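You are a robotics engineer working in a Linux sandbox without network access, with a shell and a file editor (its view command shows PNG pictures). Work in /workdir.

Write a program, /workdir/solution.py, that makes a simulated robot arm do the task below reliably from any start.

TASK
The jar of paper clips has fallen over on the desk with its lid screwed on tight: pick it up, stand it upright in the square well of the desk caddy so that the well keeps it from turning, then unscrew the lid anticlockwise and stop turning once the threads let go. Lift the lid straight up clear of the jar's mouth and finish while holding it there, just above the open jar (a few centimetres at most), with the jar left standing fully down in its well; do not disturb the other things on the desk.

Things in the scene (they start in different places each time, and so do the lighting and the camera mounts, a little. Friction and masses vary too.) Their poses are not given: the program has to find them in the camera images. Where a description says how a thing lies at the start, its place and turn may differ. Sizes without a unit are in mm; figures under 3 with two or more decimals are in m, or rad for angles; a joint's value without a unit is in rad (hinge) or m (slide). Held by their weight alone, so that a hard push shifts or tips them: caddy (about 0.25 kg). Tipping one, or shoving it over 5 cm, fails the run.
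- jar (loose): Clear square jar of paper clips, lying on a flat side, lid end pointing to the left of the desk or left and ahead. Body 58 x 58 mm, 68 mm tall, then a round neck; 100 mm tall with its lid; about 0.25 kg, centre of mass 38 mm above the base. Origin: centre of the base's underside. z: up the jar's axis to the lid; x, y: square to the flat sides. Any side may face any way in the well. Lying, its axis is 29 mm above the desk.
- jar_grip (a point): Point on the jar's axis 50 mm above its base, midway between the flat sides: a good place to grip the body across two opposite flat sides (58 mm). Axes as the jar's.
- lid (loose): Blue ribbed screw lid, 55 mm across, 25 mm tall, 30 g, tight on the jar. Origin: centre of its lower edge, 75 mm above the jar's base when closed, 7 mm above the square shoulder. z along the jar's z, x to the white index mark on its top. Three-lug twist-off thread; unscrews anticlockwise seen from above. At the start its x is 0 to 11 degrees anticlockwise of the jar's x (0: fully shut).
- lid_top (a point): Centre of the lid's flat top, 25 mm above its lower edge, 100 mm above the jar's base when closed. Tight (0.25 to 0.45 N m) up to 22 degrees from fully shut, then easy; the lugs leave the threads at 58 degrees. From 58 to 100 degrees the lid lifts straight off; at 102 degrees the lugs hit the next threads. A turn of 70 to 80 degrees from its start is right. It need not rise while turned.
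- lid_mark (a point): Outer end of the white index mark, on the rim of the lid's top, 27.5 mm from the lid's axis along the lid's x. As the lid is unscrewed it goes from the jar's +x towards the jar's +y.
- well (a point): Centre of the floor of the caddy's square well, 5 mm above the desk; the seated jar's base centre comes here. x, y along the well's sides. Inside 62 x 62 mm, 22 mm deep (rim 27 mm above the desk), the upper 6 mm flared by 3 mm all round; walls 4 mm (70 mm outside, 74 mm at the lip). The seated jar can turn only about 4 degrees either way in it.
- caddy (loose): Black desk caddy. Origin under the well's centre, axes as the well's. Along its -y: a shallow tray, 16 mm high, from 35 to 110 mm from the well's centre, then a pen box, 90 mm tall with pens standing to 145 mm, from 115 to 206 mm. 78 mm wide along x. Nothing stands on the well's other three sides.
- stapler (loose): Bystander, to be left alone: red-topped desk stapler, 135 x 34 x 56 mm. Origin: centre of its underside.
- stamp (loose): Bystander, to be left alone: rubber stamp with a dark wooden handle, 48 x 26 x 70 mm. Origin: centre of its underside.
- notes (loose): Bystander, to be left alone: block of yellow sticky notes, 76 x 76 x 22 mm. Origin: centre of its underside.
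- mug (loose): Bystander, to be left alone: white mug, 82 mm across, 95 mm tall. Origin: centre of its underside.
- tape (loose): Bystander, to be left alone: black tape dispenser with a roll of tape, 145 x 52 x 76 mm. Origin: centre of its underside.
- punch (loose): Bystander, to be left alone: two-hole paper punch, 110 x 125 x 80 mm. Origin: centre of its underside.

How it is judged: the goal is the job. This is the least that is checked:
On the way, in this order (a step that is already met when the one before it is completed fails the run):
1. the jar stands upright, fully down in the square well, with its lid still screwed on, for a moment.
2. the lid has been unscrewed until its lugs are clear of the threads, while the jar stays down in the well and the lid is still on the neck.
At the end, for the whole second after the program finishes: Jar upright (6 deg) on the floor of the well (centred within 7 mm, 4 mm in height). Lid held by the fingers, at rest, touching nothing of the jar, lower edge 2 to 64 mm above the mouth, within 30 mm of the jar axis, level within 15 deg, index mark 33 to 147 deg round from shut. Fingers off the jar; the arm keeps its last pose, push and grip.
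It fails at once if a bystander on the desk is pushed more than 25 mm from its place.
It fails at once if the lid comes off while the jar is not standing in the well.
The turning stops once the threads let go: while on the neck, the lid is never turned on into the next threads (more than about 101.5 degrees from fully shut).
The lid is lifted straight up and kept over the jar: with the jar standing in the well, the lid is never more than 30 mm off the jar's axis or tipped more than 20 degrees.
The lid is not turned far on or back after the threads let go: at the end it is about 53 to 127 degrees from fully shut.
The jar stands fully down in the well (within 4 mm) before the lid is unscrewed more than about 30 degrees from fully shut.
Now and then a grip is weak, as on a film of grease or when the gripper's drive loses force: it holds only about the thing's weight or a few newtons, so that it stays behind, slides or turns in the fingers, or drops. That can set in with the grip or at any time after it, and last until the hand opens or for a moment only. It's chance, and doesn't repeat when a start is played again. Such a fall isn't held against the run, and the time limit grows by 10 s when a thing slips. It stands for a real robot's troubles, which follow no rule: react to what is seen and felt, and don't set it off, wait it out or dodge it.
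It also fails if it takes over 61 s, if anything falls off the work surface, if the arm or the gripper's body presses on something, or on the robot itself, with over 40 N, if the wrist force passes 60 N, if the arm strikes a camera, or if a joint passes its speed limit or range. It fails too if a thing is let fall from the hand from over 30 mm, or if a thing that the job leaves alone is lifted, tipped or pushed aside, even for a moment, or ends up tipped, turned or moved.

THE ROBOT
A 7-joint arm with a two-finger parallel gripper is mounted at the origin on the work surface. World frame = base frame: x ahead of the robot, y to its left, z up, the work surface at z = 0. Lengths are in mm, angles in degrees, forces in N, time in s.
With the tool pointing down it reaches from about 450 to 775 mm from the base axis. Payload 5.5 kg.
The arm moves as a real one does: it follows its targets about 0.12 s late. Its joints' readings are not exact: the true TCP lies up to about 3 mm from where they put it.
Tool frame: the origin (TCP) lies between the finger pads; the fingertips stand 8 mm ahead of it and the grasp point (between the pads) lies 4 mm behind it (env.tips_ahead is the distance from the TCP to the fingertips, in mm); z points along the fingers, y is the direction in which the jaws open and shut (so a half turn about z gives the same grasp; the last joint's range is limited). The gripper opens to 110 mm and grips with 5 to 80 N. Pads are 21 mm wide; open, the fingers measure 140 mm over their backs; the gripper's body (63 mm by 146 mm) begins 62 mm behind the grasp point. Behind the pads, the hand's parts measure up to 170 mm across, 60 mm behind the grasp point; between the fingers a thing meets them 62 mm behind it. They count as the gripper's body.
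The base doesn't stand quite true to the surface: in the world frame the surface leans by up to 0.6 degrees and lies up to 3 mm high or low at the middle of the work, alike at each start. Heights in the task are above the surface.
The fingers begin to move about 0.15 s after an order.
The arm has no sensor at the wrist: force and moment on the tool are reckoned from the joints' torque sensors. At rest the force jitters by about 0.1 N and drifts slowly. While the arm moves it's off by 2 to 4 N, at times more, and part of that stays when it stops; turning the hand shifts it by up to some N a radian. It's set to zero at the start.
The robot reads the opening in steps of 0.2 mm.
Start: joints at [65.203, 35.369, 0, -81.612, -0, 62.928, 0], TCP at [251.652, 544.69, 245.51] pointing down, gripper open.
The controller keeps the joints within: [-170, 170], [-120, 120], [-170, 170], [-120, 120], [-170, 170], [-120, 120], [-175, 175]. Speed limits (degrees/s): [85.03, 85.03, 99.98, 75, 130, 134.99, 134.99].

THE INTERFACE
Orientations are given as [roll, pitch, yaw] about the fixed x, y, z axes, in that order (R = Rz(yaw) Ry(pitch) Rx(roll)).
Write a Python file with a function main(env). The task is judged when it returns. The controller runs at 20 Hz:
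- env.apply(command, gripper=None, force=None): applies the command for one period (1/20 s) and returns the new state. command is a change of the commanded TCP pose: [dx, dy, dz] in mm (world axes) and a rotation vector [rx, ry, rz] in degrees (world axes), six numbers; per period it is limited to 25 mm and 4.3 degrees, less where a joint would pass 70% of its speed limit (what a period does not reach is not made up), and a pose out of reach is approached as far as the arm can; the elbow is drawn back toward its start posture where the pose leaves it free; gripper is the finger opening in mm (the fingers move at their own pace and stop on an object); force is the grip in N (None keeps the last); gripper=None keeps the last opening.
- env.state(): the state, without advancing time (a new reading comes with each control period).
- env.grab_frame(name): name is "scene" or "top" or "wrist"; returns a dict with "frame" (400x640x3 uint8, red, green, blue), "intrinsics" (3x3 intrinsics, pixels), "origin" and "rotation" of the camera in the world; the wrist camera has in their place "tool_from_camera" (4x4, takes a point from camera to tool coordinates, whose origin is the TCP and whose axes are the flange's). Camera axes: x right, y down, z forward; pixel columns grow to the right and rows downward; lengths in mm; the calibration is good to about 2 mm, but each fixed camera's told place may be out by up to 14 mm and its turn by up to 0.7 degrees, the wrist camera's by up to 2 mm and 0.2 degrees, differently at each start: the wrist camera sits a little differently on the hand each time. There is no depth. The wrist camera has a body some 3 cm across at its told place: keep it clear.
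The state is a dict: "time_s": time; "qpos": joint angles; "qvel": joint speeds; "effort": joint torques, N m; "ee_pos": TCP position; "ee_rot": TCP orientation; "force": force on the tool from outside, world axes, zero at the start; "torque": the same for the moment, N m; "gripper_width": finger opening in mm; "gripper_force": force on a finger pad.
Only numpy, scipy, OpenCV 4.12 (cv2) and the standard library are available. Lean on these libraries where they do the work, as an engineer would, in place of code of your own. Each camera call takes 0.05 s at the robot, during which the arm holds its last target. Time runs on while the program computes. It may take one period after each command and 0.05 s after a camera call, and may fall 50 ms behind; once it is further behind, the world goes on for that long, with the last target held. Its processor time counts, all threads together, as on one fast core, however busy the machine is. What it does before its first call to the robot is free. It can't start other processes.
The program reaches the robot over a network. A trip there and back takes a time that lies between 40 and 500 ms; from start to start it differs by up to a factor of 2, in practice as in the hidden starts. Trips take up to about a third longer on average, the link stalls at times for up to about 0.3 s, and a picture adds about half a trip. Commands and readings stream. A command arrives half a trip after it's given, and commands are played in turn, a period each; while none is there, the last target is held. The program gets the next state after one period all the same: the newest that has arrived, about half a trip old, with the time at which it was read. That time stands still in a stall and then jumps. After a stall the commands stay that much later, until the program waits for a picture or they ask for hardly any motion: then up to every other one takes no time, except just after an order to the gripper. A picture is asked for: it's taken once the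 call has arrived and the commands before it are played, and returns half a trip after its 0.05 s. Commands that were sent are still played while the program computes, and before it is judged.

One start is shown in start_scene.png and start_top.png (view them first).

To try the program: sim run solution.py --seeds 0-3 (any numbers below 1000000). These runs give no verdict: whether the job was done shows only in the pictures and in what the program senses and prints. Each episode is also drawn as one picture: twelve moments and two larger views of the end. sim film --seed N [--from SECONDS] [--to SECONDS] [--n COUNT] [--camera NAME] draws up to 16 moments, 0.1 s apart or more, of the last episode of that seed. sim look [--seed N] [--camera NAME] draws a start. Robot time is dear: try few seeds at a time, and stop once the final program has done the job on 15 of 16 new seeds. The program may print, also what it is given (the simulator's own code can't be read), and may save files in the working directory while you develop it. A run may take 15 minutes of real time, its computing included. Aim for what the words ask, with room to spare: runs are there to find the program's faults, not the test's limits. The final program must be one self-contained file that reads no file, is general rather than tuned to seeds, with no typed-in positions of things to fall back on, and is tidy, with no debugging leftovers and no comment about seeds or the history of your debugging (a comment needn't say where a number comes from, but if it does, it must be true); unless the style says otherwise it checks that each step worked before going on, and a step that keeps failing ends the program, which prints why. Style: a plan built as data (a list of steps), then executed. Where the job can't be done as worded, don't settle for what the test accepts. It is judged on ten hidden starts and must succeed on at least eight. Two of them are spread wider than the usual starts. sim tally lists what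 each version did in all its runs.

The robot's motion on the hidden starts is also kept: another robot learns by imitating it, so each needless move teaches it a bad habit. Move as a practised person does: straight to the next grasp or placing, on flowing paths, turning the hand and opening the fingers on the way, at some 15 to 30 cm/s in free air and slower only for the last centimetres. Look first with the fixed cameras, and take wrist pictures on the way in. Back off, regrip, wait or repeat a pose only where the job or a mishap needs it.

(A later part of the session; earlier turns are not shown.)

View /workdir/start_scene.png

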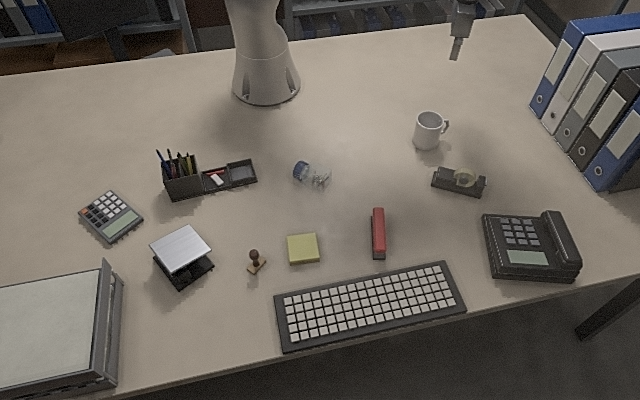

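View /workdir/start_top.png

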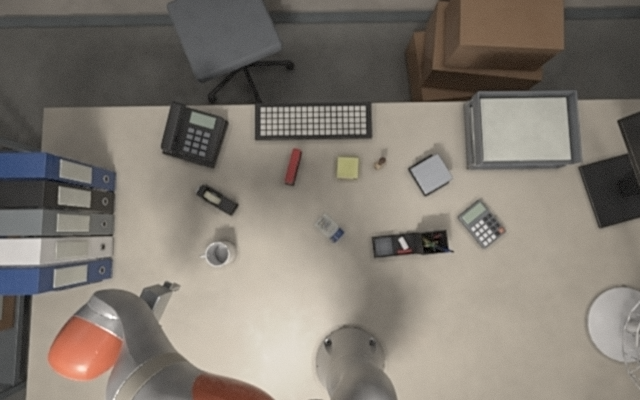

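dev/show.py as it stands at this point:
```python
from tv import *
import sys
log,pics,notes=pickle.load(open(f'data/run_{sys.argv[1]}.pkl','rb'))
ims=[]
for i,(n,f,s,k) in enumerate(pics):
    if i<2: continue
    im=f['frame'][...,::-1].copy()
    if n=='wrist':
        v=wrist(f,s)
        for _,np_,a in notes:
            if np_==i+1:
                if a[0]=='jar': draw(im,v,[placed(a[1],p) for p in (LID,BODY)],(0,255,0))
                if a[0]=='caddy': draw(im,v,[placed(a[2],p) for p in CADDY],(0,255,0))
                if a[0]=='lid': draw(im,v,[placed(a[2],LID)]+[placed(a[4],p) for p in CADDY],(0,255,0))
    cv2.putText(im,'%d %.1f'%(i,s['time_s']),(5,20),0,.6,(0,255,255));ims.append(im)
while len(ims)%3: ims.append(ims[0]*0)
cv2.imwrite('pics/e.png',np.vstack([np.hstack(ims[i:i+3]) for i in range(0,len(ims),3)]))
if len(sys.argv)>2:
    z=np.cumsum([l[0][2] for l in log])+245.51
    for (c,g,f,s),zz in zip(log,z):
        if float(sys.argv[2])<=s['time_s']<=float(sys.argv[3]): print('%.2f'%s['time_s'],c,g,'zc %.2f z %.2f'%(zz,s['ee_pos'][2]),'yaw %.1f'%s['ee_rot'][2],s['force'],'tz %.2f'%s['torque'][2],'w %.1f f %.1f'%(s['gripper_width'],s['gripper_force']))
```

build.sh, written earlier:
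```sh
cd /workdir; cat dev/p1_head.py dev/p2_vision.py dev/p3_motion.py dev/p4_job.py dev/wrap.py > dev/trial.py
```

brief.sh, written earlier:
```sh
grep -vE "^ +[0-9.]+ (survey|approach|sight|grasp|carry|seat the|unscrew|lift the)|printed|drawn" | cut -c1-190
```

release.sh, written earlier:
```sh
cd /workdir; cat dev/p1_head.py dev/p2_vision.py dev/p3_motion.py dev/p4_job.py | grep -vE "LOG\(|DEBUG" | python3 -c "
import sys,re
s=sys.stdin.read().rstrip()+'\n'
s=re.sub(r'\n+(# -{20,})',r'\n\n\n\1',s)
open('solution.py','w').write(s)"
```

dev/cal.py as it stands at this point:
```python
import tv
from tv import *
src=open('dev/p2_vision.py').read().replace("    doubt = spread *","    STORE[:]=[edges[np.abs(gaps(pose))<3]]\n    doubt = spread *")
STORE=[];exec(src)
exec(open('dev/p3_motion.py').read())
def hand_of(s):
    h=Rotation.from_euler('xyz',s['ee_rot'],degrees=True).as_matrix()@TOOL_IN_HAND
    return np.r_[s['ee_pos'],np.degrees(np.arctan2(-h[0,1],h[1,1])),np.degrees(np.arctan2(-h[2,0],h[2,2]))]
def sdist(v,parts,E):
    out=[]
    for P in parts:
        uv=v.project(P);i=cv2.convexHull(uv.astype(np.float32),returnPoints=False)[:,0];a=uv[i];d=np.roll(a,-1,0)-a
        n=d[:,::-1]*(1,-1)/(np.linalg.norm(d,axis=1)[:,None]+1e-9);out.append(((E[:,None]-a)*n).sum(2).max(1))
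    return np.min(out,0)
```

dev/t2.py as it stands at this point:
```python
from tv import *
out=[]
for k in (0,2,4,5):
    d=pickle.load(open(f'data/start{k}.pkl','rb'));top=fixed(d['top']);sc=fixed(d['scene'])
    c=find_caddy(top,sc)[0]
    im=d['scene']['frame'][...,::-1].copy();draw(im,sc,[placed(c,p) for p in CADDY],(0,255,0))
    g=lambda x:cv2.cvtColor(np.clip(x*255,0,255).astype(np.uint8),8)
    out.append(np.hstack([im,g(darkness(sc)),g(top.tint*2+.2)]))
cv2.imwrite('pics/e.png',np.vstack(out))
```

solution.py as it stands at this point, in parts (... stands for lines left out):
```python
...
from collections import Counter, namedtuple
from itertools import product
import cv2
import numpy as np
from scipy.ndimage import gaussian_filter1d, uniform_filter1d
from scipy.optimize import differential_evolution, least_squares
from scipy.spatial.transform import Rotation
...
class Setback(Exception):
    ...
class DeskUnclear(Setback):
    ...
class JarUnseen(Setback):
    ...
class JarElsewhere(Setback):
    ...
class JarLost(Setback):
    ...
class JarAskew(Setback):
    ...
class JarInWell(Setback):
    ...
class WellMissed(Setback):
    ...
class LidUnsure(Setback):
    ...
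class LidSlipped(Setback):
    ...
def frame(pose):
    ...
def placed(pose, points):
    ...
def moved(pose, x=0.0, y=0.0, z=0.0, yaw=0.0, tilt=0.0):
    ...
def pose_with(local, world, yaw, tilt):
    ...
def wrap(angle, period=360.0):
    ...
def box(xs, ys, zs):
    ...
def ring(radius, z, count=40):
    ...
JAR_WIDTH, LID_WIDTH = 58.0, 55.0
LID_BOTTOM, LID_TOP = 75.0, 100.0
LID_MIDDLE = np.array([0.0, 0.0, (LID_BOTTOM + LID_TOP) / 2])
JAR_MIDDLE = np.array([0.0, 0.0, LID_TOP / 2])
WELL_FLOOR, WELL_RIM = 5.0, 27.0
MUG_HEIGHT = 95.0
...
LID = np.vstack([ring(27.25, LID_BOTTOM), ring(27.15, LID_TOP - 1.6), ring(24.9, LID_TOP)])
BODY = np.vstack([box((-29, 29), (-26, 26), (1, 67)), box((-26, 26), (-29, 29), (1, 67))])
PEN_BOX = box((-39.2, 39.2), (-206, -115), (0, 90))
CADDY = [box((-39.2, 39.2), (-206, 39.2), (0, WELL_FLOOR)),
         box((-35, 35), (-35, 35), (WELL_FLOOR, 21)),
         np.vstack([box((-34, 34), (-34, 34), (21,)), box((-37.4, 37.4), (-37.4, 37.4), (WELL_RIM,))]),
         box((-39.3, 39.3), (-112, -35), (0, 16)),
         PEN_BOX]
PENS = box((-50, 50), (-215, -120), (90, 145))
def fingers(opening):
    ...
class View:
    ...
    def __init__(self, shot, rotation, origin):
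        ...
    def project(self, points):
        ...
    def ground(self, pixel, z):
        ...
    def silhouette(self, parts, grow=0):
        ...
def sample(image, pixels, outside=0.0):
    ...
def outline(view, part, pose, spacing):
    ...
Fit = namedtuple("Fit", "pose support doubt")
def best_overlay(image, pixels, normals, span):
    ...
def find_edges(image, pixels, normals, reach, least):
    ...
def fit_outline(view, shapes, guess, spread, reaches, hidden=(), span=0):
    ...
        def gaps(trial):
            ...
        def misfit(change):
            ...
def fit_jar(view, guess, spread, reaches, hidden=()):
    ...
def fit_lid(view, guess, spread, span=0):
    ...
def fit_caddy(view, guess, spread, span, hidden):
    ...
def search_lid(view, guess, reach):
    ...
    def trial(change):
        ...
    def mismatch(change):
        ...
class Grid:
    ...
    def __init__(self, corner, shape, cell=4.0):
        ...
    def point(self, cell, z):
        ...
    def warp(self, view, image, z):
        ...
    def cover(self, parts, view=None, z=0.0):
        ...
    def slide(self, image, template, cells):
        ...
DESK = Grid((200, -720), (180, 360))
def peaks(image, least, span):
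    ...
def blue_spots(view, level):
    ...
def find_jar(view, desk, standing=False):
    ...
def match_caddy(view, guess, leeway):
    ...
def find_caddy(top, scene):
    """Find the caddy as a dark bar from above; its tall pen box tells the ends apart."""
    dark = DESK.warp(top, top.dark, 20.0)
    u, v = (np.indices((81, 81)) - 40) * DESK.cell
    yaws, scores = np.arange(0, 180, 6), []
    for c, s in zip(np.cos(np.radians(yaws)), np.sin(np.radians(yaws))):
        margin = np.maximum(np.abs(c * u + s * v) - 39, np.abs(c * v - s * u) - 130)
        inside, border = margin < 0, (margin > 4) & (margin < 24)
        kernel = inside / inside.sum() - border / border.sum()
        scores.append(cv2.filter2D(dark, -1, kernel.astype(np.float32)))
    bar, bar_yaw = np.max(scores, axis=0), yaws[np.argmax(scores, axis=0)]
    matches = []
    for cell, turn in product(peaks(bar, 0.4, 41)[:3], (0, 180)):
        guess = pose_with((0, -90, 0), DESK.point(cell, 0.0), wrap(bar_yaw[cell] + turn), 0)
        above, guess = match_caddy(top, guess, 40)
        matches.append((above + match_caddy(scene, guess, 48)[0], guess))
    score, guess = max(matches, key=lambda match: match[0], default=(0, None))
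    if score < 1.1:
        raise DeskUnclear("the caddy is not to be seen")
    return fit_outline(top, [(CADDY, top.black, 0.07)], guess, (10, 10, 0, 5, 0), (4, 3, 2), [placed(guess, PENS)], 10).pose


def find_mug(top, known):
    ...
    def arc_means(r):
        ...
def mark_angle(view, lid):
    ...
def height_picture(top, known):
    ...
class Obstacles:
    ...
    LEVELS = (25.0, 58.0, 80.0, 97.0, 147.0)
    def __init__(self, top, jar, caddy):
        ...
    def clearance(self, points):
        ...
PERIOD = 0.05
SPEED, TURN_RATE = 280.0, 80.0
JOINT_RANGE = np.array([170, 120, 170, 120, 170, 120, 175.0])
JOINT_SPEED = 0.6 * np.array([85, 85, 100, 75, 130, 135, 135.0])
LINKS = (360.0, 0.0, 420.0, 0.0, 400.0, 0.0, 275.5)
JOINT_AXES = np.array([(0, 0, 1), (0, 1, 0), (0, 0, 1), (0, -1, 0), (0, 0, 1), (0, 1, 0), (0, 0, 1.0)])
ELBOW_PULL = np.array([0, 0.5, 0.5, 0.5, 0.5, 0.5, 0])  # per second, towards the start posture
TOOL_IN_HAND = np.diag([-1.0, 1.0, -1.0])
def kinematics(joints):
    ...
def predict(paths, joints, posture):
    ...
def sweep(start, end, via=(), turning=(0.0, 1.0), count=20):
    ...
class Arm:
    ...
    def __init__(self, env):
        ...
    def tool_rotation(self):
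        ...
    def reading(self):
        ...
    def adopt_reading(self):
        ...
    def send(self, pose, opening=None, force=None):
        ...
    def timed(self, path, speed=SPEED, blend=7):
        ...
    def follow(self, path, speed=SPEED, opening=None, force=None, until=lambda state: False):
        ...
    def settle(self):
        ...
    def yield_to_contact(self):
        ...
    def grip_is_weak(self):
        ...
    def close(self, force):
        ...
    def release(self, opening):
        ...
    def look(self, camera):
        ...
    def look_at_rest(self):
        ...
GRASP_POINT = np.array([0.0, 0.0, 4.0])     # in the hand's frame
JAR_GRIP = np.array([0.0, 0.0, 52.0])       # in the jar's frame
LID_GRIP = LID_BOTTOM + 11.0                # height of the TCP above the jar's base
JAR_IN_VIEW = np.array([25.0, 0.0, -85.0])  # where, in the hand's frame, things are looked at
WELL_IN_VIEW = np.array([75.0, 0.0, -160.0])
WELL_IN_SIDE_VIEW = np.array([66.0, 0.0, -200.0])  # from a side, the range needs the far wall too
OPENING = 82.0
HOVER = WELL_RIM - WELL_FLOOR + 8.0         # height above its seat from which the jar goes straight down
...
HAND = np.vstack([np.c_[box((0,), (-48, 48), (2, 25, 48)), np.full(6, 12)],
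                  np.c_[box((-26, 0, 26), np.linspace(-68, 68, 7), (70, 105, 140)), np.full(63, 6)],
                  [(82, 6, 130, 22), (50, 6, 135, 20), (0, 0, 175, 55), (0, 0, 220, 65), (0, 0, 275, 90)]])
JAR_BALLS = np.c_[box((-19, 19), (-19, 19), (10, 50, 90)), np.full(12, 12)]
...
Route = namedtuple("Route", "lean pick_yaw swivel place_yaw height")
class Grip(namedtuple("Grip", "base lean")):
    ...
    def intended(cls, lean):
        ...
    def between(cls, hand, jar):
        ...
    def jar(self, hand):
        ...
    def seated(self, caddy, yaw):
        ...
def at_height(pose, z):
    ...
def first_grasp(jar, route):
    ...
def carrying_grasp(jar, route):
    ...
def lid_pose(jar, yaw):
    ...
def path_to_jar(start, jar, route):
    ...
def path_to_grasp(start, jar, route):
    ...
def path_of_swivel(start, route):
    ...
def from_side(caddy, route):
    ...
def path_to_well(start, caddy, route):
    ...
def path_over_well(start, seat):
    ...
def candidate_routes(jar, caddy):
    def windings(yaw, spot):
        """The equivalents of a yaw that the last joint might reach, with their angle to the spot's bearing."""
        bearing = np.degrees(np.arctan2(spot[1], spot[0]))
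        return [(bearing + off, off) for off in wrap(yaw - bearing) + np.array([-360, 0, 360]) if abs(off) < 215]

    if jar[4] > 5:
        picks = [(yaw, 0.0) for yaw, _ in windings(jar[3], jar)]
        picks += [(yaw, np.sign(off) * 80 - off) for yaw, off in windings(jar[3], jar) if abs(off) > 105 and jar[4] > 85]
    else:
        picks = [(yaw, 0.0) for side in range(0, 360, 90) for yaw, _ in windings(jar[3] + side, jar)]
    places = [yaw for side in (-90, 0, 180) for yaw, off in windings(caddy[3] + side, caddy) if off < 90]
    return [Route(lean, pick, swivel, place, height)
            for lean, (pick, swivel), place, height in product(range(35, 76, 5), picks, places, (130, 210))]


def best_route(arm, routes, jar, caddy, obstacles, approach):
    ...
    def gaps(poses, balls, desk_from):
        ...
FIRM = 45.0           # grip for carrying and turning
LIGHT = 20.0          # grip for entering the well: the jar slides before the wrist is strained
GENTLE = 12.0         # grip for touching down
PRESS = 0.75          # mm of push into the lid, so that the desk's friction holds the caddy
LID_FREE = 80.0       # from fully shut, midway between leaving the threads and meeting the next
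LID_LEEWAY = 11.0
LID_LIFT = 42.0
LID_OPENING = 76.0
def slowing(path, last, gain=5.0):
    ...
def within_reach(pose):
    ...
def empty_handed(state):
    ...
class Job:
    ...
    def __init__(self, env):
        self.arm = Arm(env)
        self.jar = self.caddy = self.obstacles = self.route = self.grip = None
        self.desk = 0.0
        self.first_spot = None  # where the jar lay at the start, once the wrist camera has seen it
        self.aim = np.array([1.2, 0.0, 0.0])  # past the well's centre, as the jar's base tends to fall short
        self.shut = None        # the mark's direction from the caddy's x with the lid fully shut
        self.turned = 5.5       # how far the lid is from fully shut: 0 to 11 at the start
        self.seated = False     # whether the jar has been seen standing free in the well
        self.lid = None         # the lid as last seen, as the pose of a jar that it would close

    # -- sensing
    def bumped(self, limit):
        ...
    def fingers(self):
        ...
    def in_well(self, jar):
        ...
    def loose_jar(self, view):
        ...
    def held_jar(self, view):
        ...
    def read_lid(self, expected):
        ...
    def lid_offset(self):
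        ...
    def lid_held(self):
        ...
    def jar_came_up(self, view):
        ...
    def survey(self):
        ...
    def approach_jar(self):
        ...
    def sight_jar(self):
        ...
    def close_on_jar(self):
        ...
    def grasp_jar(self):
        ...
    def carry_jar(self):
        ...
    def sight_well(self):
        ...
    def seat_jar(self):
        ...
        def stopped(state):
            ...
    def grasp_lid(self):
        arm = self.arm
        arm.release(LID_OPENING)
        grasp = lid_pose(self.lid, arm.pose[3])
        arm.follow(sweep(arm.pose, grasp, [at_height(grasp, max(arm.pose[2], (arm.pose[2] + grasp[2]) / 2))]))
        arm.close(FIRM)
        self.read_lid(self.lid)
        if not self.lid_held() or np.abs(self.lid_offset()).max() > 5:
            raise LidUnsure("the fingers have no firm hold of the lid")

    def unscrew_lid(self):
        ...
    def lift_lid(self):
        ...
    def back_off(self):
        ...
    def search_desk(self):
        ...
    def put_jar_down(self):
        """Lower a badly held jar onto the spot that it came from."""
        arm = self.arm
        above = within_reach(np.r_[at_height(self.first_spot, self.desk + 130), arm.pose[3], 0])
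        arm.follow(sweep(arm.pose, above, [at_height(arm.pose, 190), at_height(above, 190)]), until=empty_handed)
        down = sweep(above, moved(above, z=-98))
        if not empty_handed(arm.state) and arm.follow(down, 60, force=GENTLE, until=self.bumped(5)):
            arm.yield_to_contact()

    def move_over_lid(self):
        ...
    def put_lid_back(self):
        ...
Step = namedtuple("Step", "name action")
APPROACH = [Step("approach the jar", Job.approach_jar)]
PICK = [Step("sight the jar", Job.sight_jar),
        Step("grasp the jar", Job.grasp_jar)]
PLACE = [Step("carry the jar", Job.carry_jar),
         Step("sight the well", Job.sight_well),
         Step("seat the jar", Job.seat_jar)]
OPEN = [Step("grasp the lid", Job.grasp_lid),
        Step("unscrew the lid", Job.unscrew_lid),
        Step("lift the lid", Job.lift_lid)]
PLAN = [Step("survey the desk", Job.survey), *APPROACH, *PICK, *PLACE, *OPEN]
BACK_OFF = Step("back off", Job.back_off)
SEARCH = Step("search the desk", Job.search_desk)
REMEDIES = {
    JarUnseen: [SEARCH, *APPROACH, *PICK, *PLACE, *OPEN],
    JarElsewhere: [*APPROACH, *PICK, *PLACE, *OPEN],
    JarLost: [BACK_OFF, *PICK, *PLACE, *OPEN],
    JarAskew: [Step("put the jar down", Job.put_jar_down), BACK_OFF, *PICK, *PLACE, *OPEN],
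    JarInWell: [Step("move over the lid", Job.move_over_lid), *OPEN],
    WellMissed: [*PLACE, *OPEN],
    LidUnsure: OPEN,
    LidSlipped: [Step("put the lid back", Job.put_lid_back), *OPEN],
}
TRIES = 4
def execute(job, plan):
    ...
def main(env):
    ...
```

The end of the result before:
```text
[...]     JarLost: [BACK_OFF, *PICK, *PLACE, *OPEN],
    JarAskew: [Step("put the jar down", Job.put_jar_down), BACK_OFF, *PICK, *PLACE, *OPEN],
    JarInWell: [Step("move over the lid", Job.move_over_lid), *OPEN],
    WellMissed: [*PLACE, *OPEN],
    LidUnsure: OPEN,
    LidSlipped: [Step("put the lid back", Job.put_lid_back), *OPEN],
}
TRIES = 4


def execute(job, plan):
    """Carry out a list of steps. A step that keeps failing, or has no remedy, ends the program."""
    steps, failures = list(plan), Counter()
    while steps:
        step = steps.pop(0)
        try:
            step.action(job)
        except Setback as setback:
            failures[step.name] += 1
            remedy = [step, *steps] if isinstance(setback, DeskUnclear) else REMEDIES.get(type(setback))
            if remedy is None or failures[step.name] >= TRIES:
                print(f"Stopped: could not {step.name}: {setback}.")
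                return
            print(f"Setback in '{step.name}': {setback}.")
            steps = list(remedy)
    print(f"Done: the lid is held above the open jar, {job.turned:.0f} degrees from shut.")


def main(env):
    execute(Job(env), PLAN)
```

```bash
cd /workdir; python3 - <<'E'
def rep(a,b):
    global s
    assert a in s,a
    s=s.replace(a,b)
s=open('dev/p4_job.py').read()
rep("""        grasp = lid_pose(self.lid, arm.pose[3])
""","""        spare_turn = arm.state["qpos"][6] + JOINT_RANGE[6] - 15 - (LID_FREE - self.turned)
        grasp = lid_pose(self.lid, arm.pose[3] + min(spare_turn, 0))
""")
rep("moved(above, z=-98)","moved(above, z=-93)")
rep("""        self.aim = np.array([1.2, 0.0, 0.0])  # past the well's centre, as the jar's base tends to fall short
""","")
rep("""        self.lid = None         # the lid as last seen, as the pose of a jar that it would close
""","""        self.lid = None         # the lid as last seen, as the pose of a jar that it would close
        self.aim = np.array([1.2, 0.0, 0.0])  # past the well's centre, as the jar's base tends to fall short
""")
open('dev/p4_job.py','w').write(s)
s=open('dev/p2_vision.py').read()
rep("""    return fit_outline(top, [(CADDY, top.black, 0.07)], guess, (10, 10, 0, 5, 0), (4, 3, 2), [placed(guess, PENS)], 10).pose""",
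"""    pens = [placed(guess, PENS)]
    return fit_outline(top, [(CADDY, top.black, 0.07)], guess, (10, 10, 0, 5, 0), (4, 3, 2), pens, 10).pose""")
open('dev/p2_vision.py','w').write(s)
s=open('dev/p3_motion.py').read()
rep("""        picks = [(yaw, 0.0) for yaw, _ in windings(jar[3], jar)]
        picks += [(yaw, np.sign(off) * 80 - off) for yaw, off in windings(jar[3], jar) if abs(off) > 105 and jar[4] > 85]
""","""        yaws = windings(jar[3], jar)
        picks = [(yaw, 0.0) for yaw, _ in yaws]
        picks += [(yaw, np.sign(off) * 80 - off) for yaw, off in yaws if abs(off) > 105 and jar[4] > 85]
""")
open('dev/p3_motion.py','w').write(s)
E
sh dev/build.sh; sh dev/release.sh; awk 'length>120{print FILENAME": "FNR": "length}' solution.py; sim run solution.py --seeds 100-103
```

```text
seed 100: ran (16.95 s, 0.82 s of it while the program computed)
  peaks (forces smoothed over 0.04 s; joint_speed as a share of its limit): {'wrist_N': 10.01, 'joint_speed': 0.61}
  printed:
    Done: the lid is held above the open jar, 78 degrees from shut.
seed 101: ran (17.74 s, 0.73 s of it while the program computed)
  peaks (forces smoothed over 0.04 s; joint_speed as a share of its limit): {'wrist_N': 23.77, 'joint_speed': 0.62}
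  printed:
    Done: the lid is held above the open jar, 80 degrees from shut.
seed 102: ran (15.97 s, 0.64 s of it while the program computed)
  peaks (forces smoothed over 0.04 s; joint_speed as a share of its limit): {'wrist_N': 20.19, 'joint_speed': 0.61}
  printed:
    Done: the lid is held above the open jar, 79 degrees from shut.
seed 103: ran (15.87 s, 0.78 s of it while the program computed)
  peaks (forces smoothed over 0.04 s; joint_speed as a share of its limit): {'wrist_N': 19.27, 'joint_speed': 0.61}
  printed:
    Done: the lid is held above the open jar, 79 degrees from shut.
seed 100 drawn, picture: /workdir/pics/film_45_100.png
seed 101 drawn, picture: /workdir/pics/film_45_101.png
seed 102 drawn, picture: /workdir/pics/film_45_102.png
seed 103 drawn, picture: /workdir/pics/film_45_103.png
4 run
```

```bash
cd /workdir; cat > dev/ends.py <<'E'
import sys,glob,cv2,numpy as np,os
rows=[]
for s in sys.argv[1:]:
    im=cv2.imread(max(glob.glob(f'pics/film_*_{s}.png'),key=os.path.getmtime))
    a=cv2.resize(im[:225,:300],(480,360));b=cv2.resize(im[450:675,900:],(480,360));c=cv2.resize(im[675:,:600],(480,360));d=cv2.resize(im[675:,600:],(480,360))
    r=np.hstack([a,b,c,d]);cv2.putText(r,s,(200,30),0,1,(0,255,255),2);rows.append(r)
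cv2.imwrite('pics/e.png',np.vstack(rows))
E
python3 dev/ends.py 100 101 102 103; sim run solution.py --seeds 104-107 | grep -vE "drawn|printed"
```

View /workdir/pics/e.png

```text
seed 104: ran (17.1 s, 0.88 s of it while the program computed)
  peaks (forces smoothed over 0.04 s; joint_speed as a share of its limit): {'wrist_N': 19.2, 'joint_speed': 0.6}
    Done: the lid is held above the open jar, 80 degrees from shut.
seed 105: ran (17.49 s, 0.66 s of it while the program computed)
  peaks (forces smoothed over 0.04 s; joint_speed as a share of its limit): {'wrist_N': 13.23, 'joint_speed': 0.61}
    Done: the lid is held above the open jar, 80 degrees from shut.
seed 106: ran (24.62 s, 1.21 s of it while the program computed)
  peaks (forces smoothed over 0.04 s; joint_speed as a share of its limit): {'wrist_N': 22.24, 'joint_speed': 0.61}
    Setback in 'seat the jar': the jar did not go down into the well.
    Setback in 'seat the jar': the jar did not go down into the well.
    Done: the lid is held above the open jar, 80 degrees from shut.
seed 107: ran (16.62 s, 0.72 s of it while the program computed)
  peaks (forces smoothed over 0.04 s; joint_speed as a share of its limit): {'wrist_N': 20.65, 'joint_speed': 0.61}
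    Done: the lid is held above the open jar, 80 degrees from shut.
4 run
```

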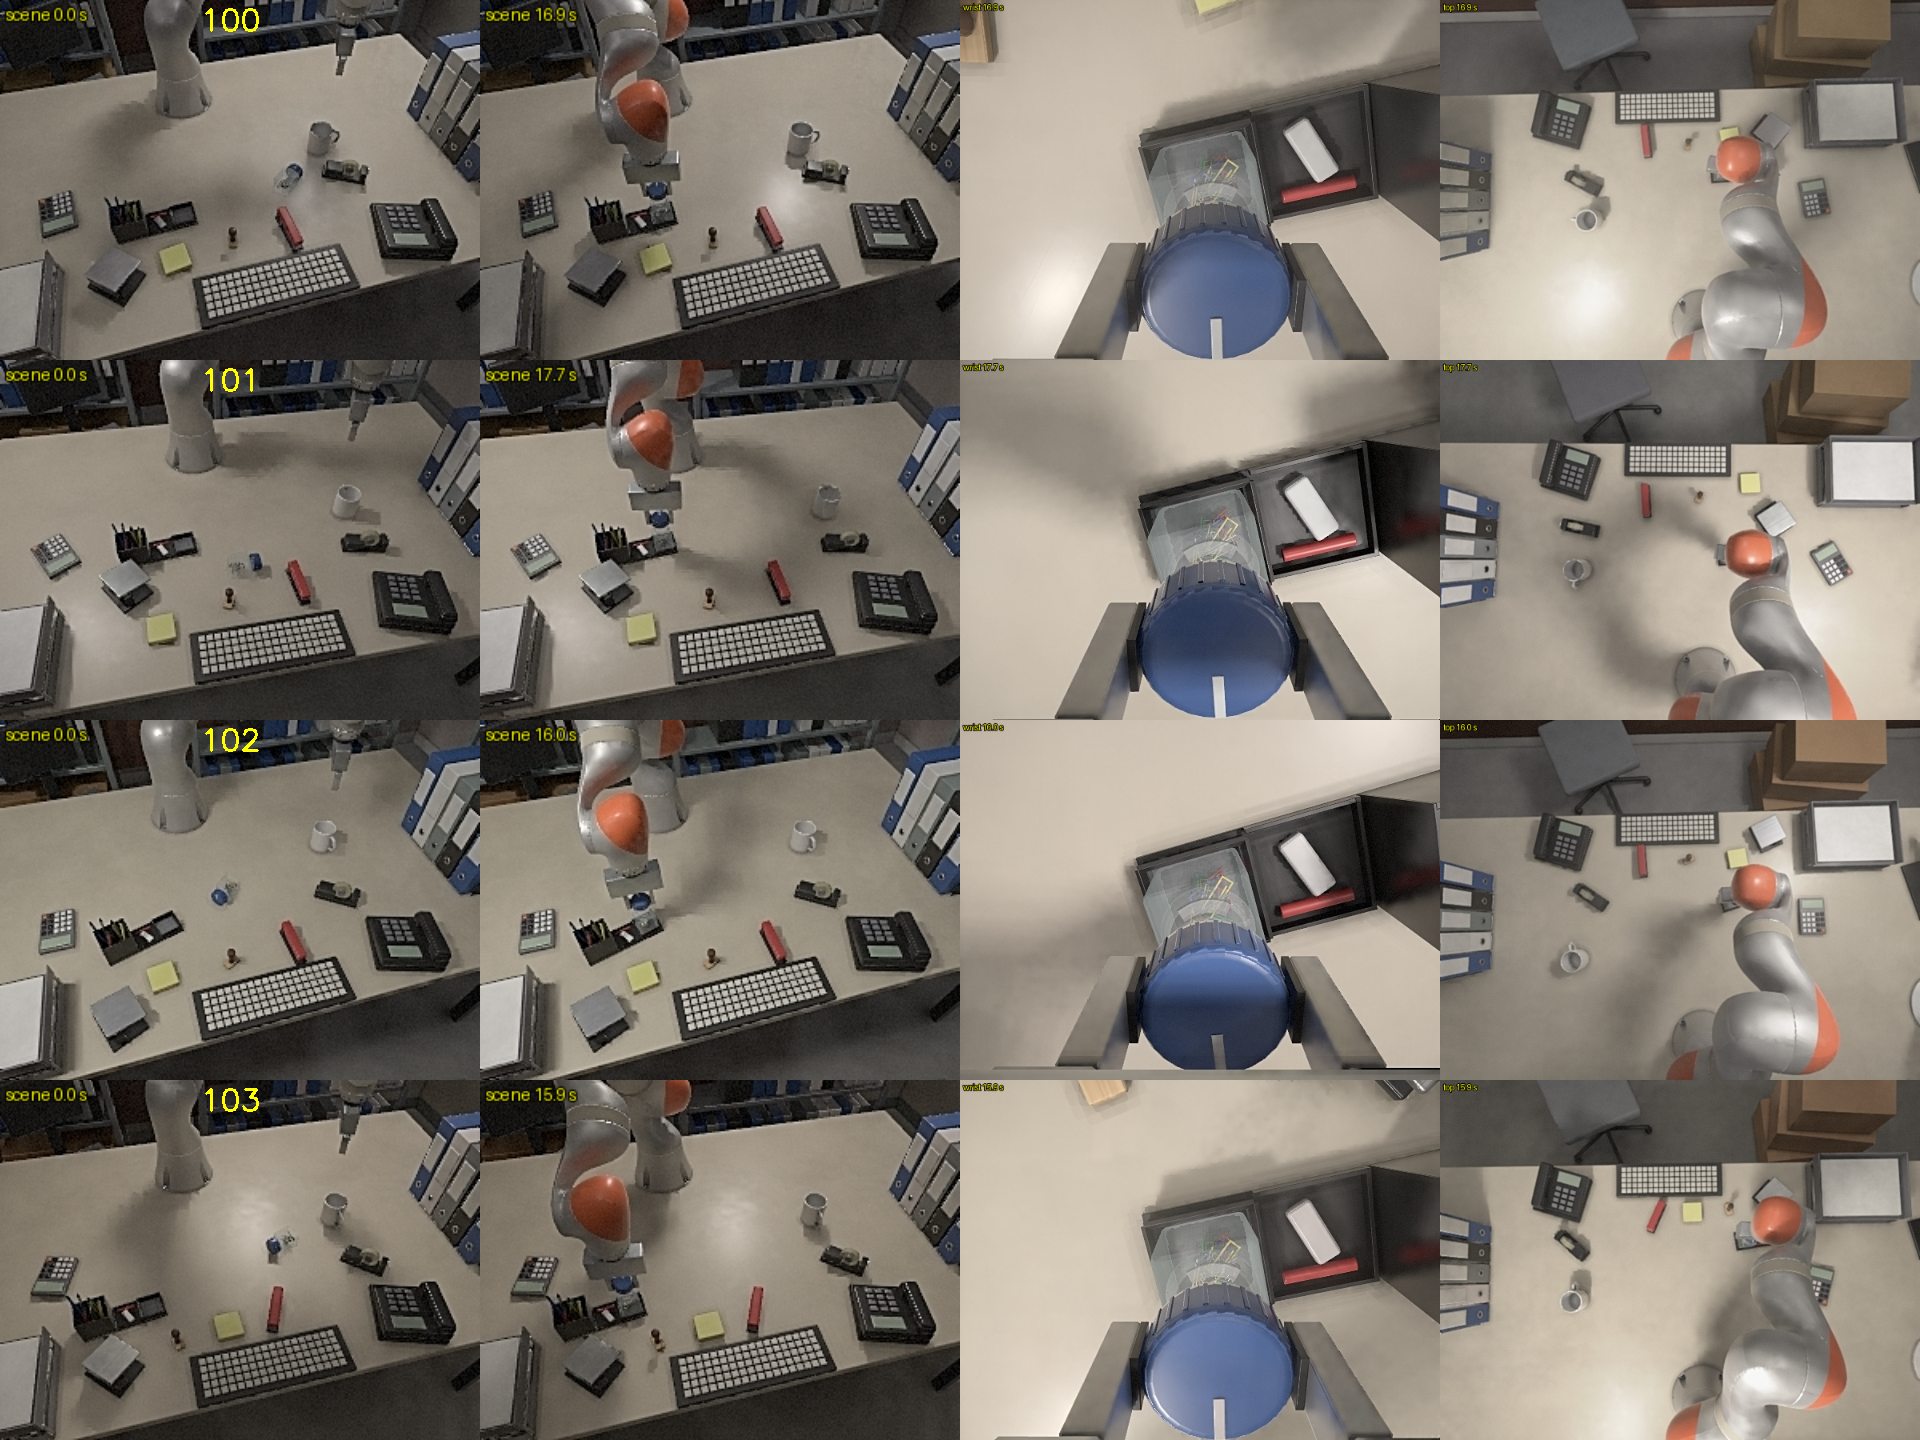

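```bash
cd /workdir; sim run dev/trial.py --seeds 106 | sh dev/brief.sh
```

View /workdir/pics/film_46_106.png

```text
seed 106: ran (17.98 s, 0.86 s of it while the program computed)
  peaks (forces smoothed over 0.04 s; joint_speed as a share of its limit): {'wrist_N': 22.33, 'joint_speed': 0.61}
     0.23 route [  45.   135.5    0.  -104.5  130. ] {'cost': 8.6, 'T': 8.4, 'room': 10.0, 'gap': 20.9, 'n': 108.0, 'm': 64.0}
     3.43 jar [575.6  88.5  29.7 128.2  90. ] 0.94 0.14
     3.43 route [  50.   128.2    0.  -104.5  130. ] {'cost': 6.4, 'T': 6.4, 'room': 11.6, 'gap': 21.7, 'n': 108.0, 'm': 56.0}
     8.80 held [ 479.1  102.8   78.  -104.4   27.5] 0.96 0.03 [-0.8  1.5  0.7 -0.   0. ] [ 0.4  1.4  1.1 -0.   1.1] 0.98
     8.80 caddy [441.  -49.8   0.7 -14.5   0. ] [436.7 -56.5   4.3 -15.3  -0. ] 0.98 0.12
    11.32 seat True [ 0.  -0.1 -1.  -0.1 -0. ] [ 2.3 -2.1 25.3] [0. 0. 0.]
    13.75 lid [ 436.4  -57.8   94.3 -105.4   -0. ] [ 436.4  -57.3    9.9 -105.4    0. ] 0.77 [438.  -56.8   4.3 -15.4  -0. ] 0.99 2.9
    13.75 turned 1.41 [-0.4 -0.2  1.5] 91.41
    15.47 lid [437.  -57.5  94.3 -27.   -0. ] [435.5 -57.3   9.  -27.   -0. ] 0.71 [438.  -56.    4.3 -14.8  -0. ] 0.45 0.08
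    15.47 turned 79.41 [-1.4 -0.4  0.7] 169.41
    16.59 lid [437.  -57.5 136.2 -26.8  -0. ] [435.5 -57.3  50.8 -26.8  -0. ] 0.68 [438.3 -55.7   4.3 -15.   -0. ] 0.51 0.08
    16.59 turned 79.41 [-1.5 -0.4  0.6] 169.41
    16.59 body 0.27 0.99
    Done: the lid is held above the open jar, 79 degrees from shut.
    TAG 348e
1 run
```

```text
The path /workdir/pics/film_46_106.png does not exist. Please provide a valid path.
```

```bash
cd /workdir; ls -t pics/film_*_106.png; python3 dev/show.py 348e 9.9 11.6 | cut -c1-140; cp $(ls -t pics/film_*_106.png | tail -1) pics/f.png
```

View /workdir/pics/f.png

```text
pics/film_50_106.png
pics/film_49_106.png
9.93 [-0.3 -1.  -3.6 -0.1  0.  -0. ] None zc 89.04 z 101.26 yaw 74.7 [ 2.3 -6.3 -0.1] tz 0.42 w 57.8 f 20.0
9.97 [-0.1 -0.4 -3.1  0.   0.   0. ] None zc 85.96 z 97.79 yaw 74.7 [ 2.  -5.8 -0.2] tz 0.35 w 57.8 f 20.0
10.03 [-0.  -0.1 -2.6  0.   0.   0. ] None zc 83.34 z 93.18 yaw 74.6 [ 2.5 -5.6 -0.8] tz 0.43 w 57.8 f 20.0
10.08 [-0.  -0.  -2.4  0.   0.   0. ] None zc 80.96 z 89.67 yaw 74.6 [ 2.3 -5.5 -1.6] tz 0.42 w 57.8 f 20.0
10.12 [ 0.   0.  -2.1  0.   0.   0. ] None zc 78.81 z 87.05 yaw 74.6 [ 1.9 -4.7 -0.2] tz 0.31 w 57.8 f 20.0
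10.18 [ 0.  0. -2.  0.  0.  0.] None zc 76.78 z 83.82 yaw 74.6 [ 2.4 -5.4 -0.1] tz 0.38 w 57.8 f 20.0
10.22 [ 0.  0. -2.  0.  0.  0.] None zc 74.78 z 81.77 yaw 74.6 [ 2.  -4.6  0.7] tz 0.31 w 57.8 f 20.0
10.28 [ 0.  0. -2.  0.  0.  0.] None zc 72.78 z 79.50 yaw 74.6 [ 1.2 -5.5 -0.2] tz 0.22 w 57.8 f 20.0
10.32 [ 0.  0. -2.  0.  0.  0.] None zc 70.80 z 77.38 yaw 74.6 [ 1.3 -5.8 -0.3] tz 0.24 w 57.8 f 20.0
10.34 [ 0.   0.  -1.9  0.   0.   0. ] None zc 68.91 z 76.69 yaw 74.6 [ 0.9 -6.3 -0.1] tz 0.21 w 57.8 f 20.0
10.34 [ 0.   0.  -1.8  0.   0.   0. ] None zc 67.15 z 76.69 yaw 74.6 [ 0.9 -6.3 -0.1] tz 0.21 w 57.8 f 20.0
10.34 [ 0.   0.  -1.6  0.   0.   0. ] None zc 65.56 z 76.69 yaw 74.6 [ 0.9 -6.3 -0.1] tz 0.21 w 57.8 f 20.0
10.53 [ 0.   0.  -1.4  0.   0.   0. ] None zc 64.17 z 71.16 yaw 74.6 [ 2.5 -5.7  0.2] tz 0.41 w 57.8 f 20.0
10.57 [ 0.   0.  -1.2  0.   0.   0. ] None zc 62.98 z 70.86 yaw 74.6 [ 2.4 -5.5  1.3] tz 0.38 w 57.8 f 20.0
10.62 [ 0.  0. -1.  0.  0.  0.] None zc 61.99 z 70.05 yaw 74.6 [ 2.6 -5.8  0.7] tz 0.41 w 57.8 f 12.0
10.68 [ 0.   0.  -0.8  0.   0.   0. ] None zc 61.18 z 68.76 yaw 74.6 [ 2.2 -5.6  0.9] tz 0.36 w 57.8 f 12.0
10.73 [ 0.   0.  -0.7  0.   0.   0. ] None zc 60.48 z 66.98 yaw 74.6 [ 2.2 -5.2 -0. ] tz 0.35 w 57.8 f 12.0
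10.78 [ 0.   0.  -0.6  0.   0.   0. ] None zc 59.85 z 65.51 yaw 74.6 [ 3.1 -4.2 -0.3] tz 0.44 w 57.8 f 12.0
10.83 [ 0.   0.  -0.6  0.   0.   0. ] None zc 59.25 z 64.16 yaw 74.6 [ 3.  -4.4 -0.7] tz 0.44 w 57.8 f 12.0
10.88 [ 0.   0.  -0.6  0.   0.   0. ] None zc 58.65 z 62.99 yaw 74.6 [ 2.5 -5.1 -0.9] tz 0.39 w 57.8 f 12.0
10.93 [ 0.   0.  -0.6  0.   0.   0. ] None zc 58.05 z 62.15 yaw 74.6 [ 1.8 -5.9  0.2] tz 0.32 w 57.8 f 12.0
10.98 [ 0.   0.  -0.6  0.   0.   0. ] None zc 57.45 z 61.16 yaw 74.6 [ 1.7 -5.5 -0.3] tz 0.27 w 57.8 f 12.0
11.03 [ 0.   0.  -0.6  0.   0.   0. ] None zc 56.85 z 60.45 yaw 74.6 [ 1.2 -6.4  0.3] tz 0.22 w 57.8 f 12.0
11.07 [ 0.   0.  -0.6  0.   0.   0. ] None zc 56.30 z 59.88 yaw 74.6 [ 1.  -6.5  0.3] tz 0.22 w 57.8 f 12.0
11.13 [ 0.   0.  -0.5  0.   0.   0. ] None zc 55.83 z 59.15 yaw 74.6 [ 1.4 -6.1  1. ] tz 0.28 w 57.8 f 12.0
11.18 [ 0.   0.  -0.4  0.   0.   0. ] None zc 55.45 z 58.54 yaw 74.6 [ 1.6 -6.1  0.6] tz 0.28 w 57.8 f 12.0
11.22 [ 0.   0.  -0.3  0.   0.   0. ] None zc 55.16 z 58.04 yaw 74.6 [ 1.8 -6.4  0.7] tz 0.34 w 57.8 f 12.0
11.28 [ 0.   0.  -0.2  0.   0.   0. ] None zc 54.95 z 57.65 yaw 74.6 [ 2.6 -8.8 11.4] tz 0.52 w 57.8 f 12.0
11.32 [ 0.  -0.1  2.8 -0.   0.  -0.1] None zc 57.74 z 57.36 yaw 74.6 [ 2.3 -2.1 25.3] tz 0.18 w 57.8 f 12.0
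11.38 [0. 0. 0. 0. 0. 0.] 76.0 zc 57.74 z 56.94 yaw 74.6 [ 1.6 -2.4 25.2] tz 0.14 w 57.8 f 12.0
11.43 [0. 0. 0. 0. 0. 0.] None zc 57.74 z 56.52 yaw 74.6 [ 1.9 -2.8 25. ] tz 0.18 w 57.8 f 12.0
11.48 [0. 0. 0. 0. 0. 0.] None zc 57.74 z 56.16 yaw 74.6 [ 1.9 -3.1 24.8] tz 0.19 w 57.8 f 12.0
11.53 [0. 0. 0. 0. 0. 0.] None zc 57.74 z 56.04 yaw 74.6 [ 2.2 -5.2 18. ] tz 0.30 w 57.8 f 12.0
11.58 [0. 0. 0. 0. 0. 0.] None zc 57.74 z 56.40 yaw 74.6 [ 2.4 -5.8 -0.7] tz 0.38 w 57.8 f 12.0
```

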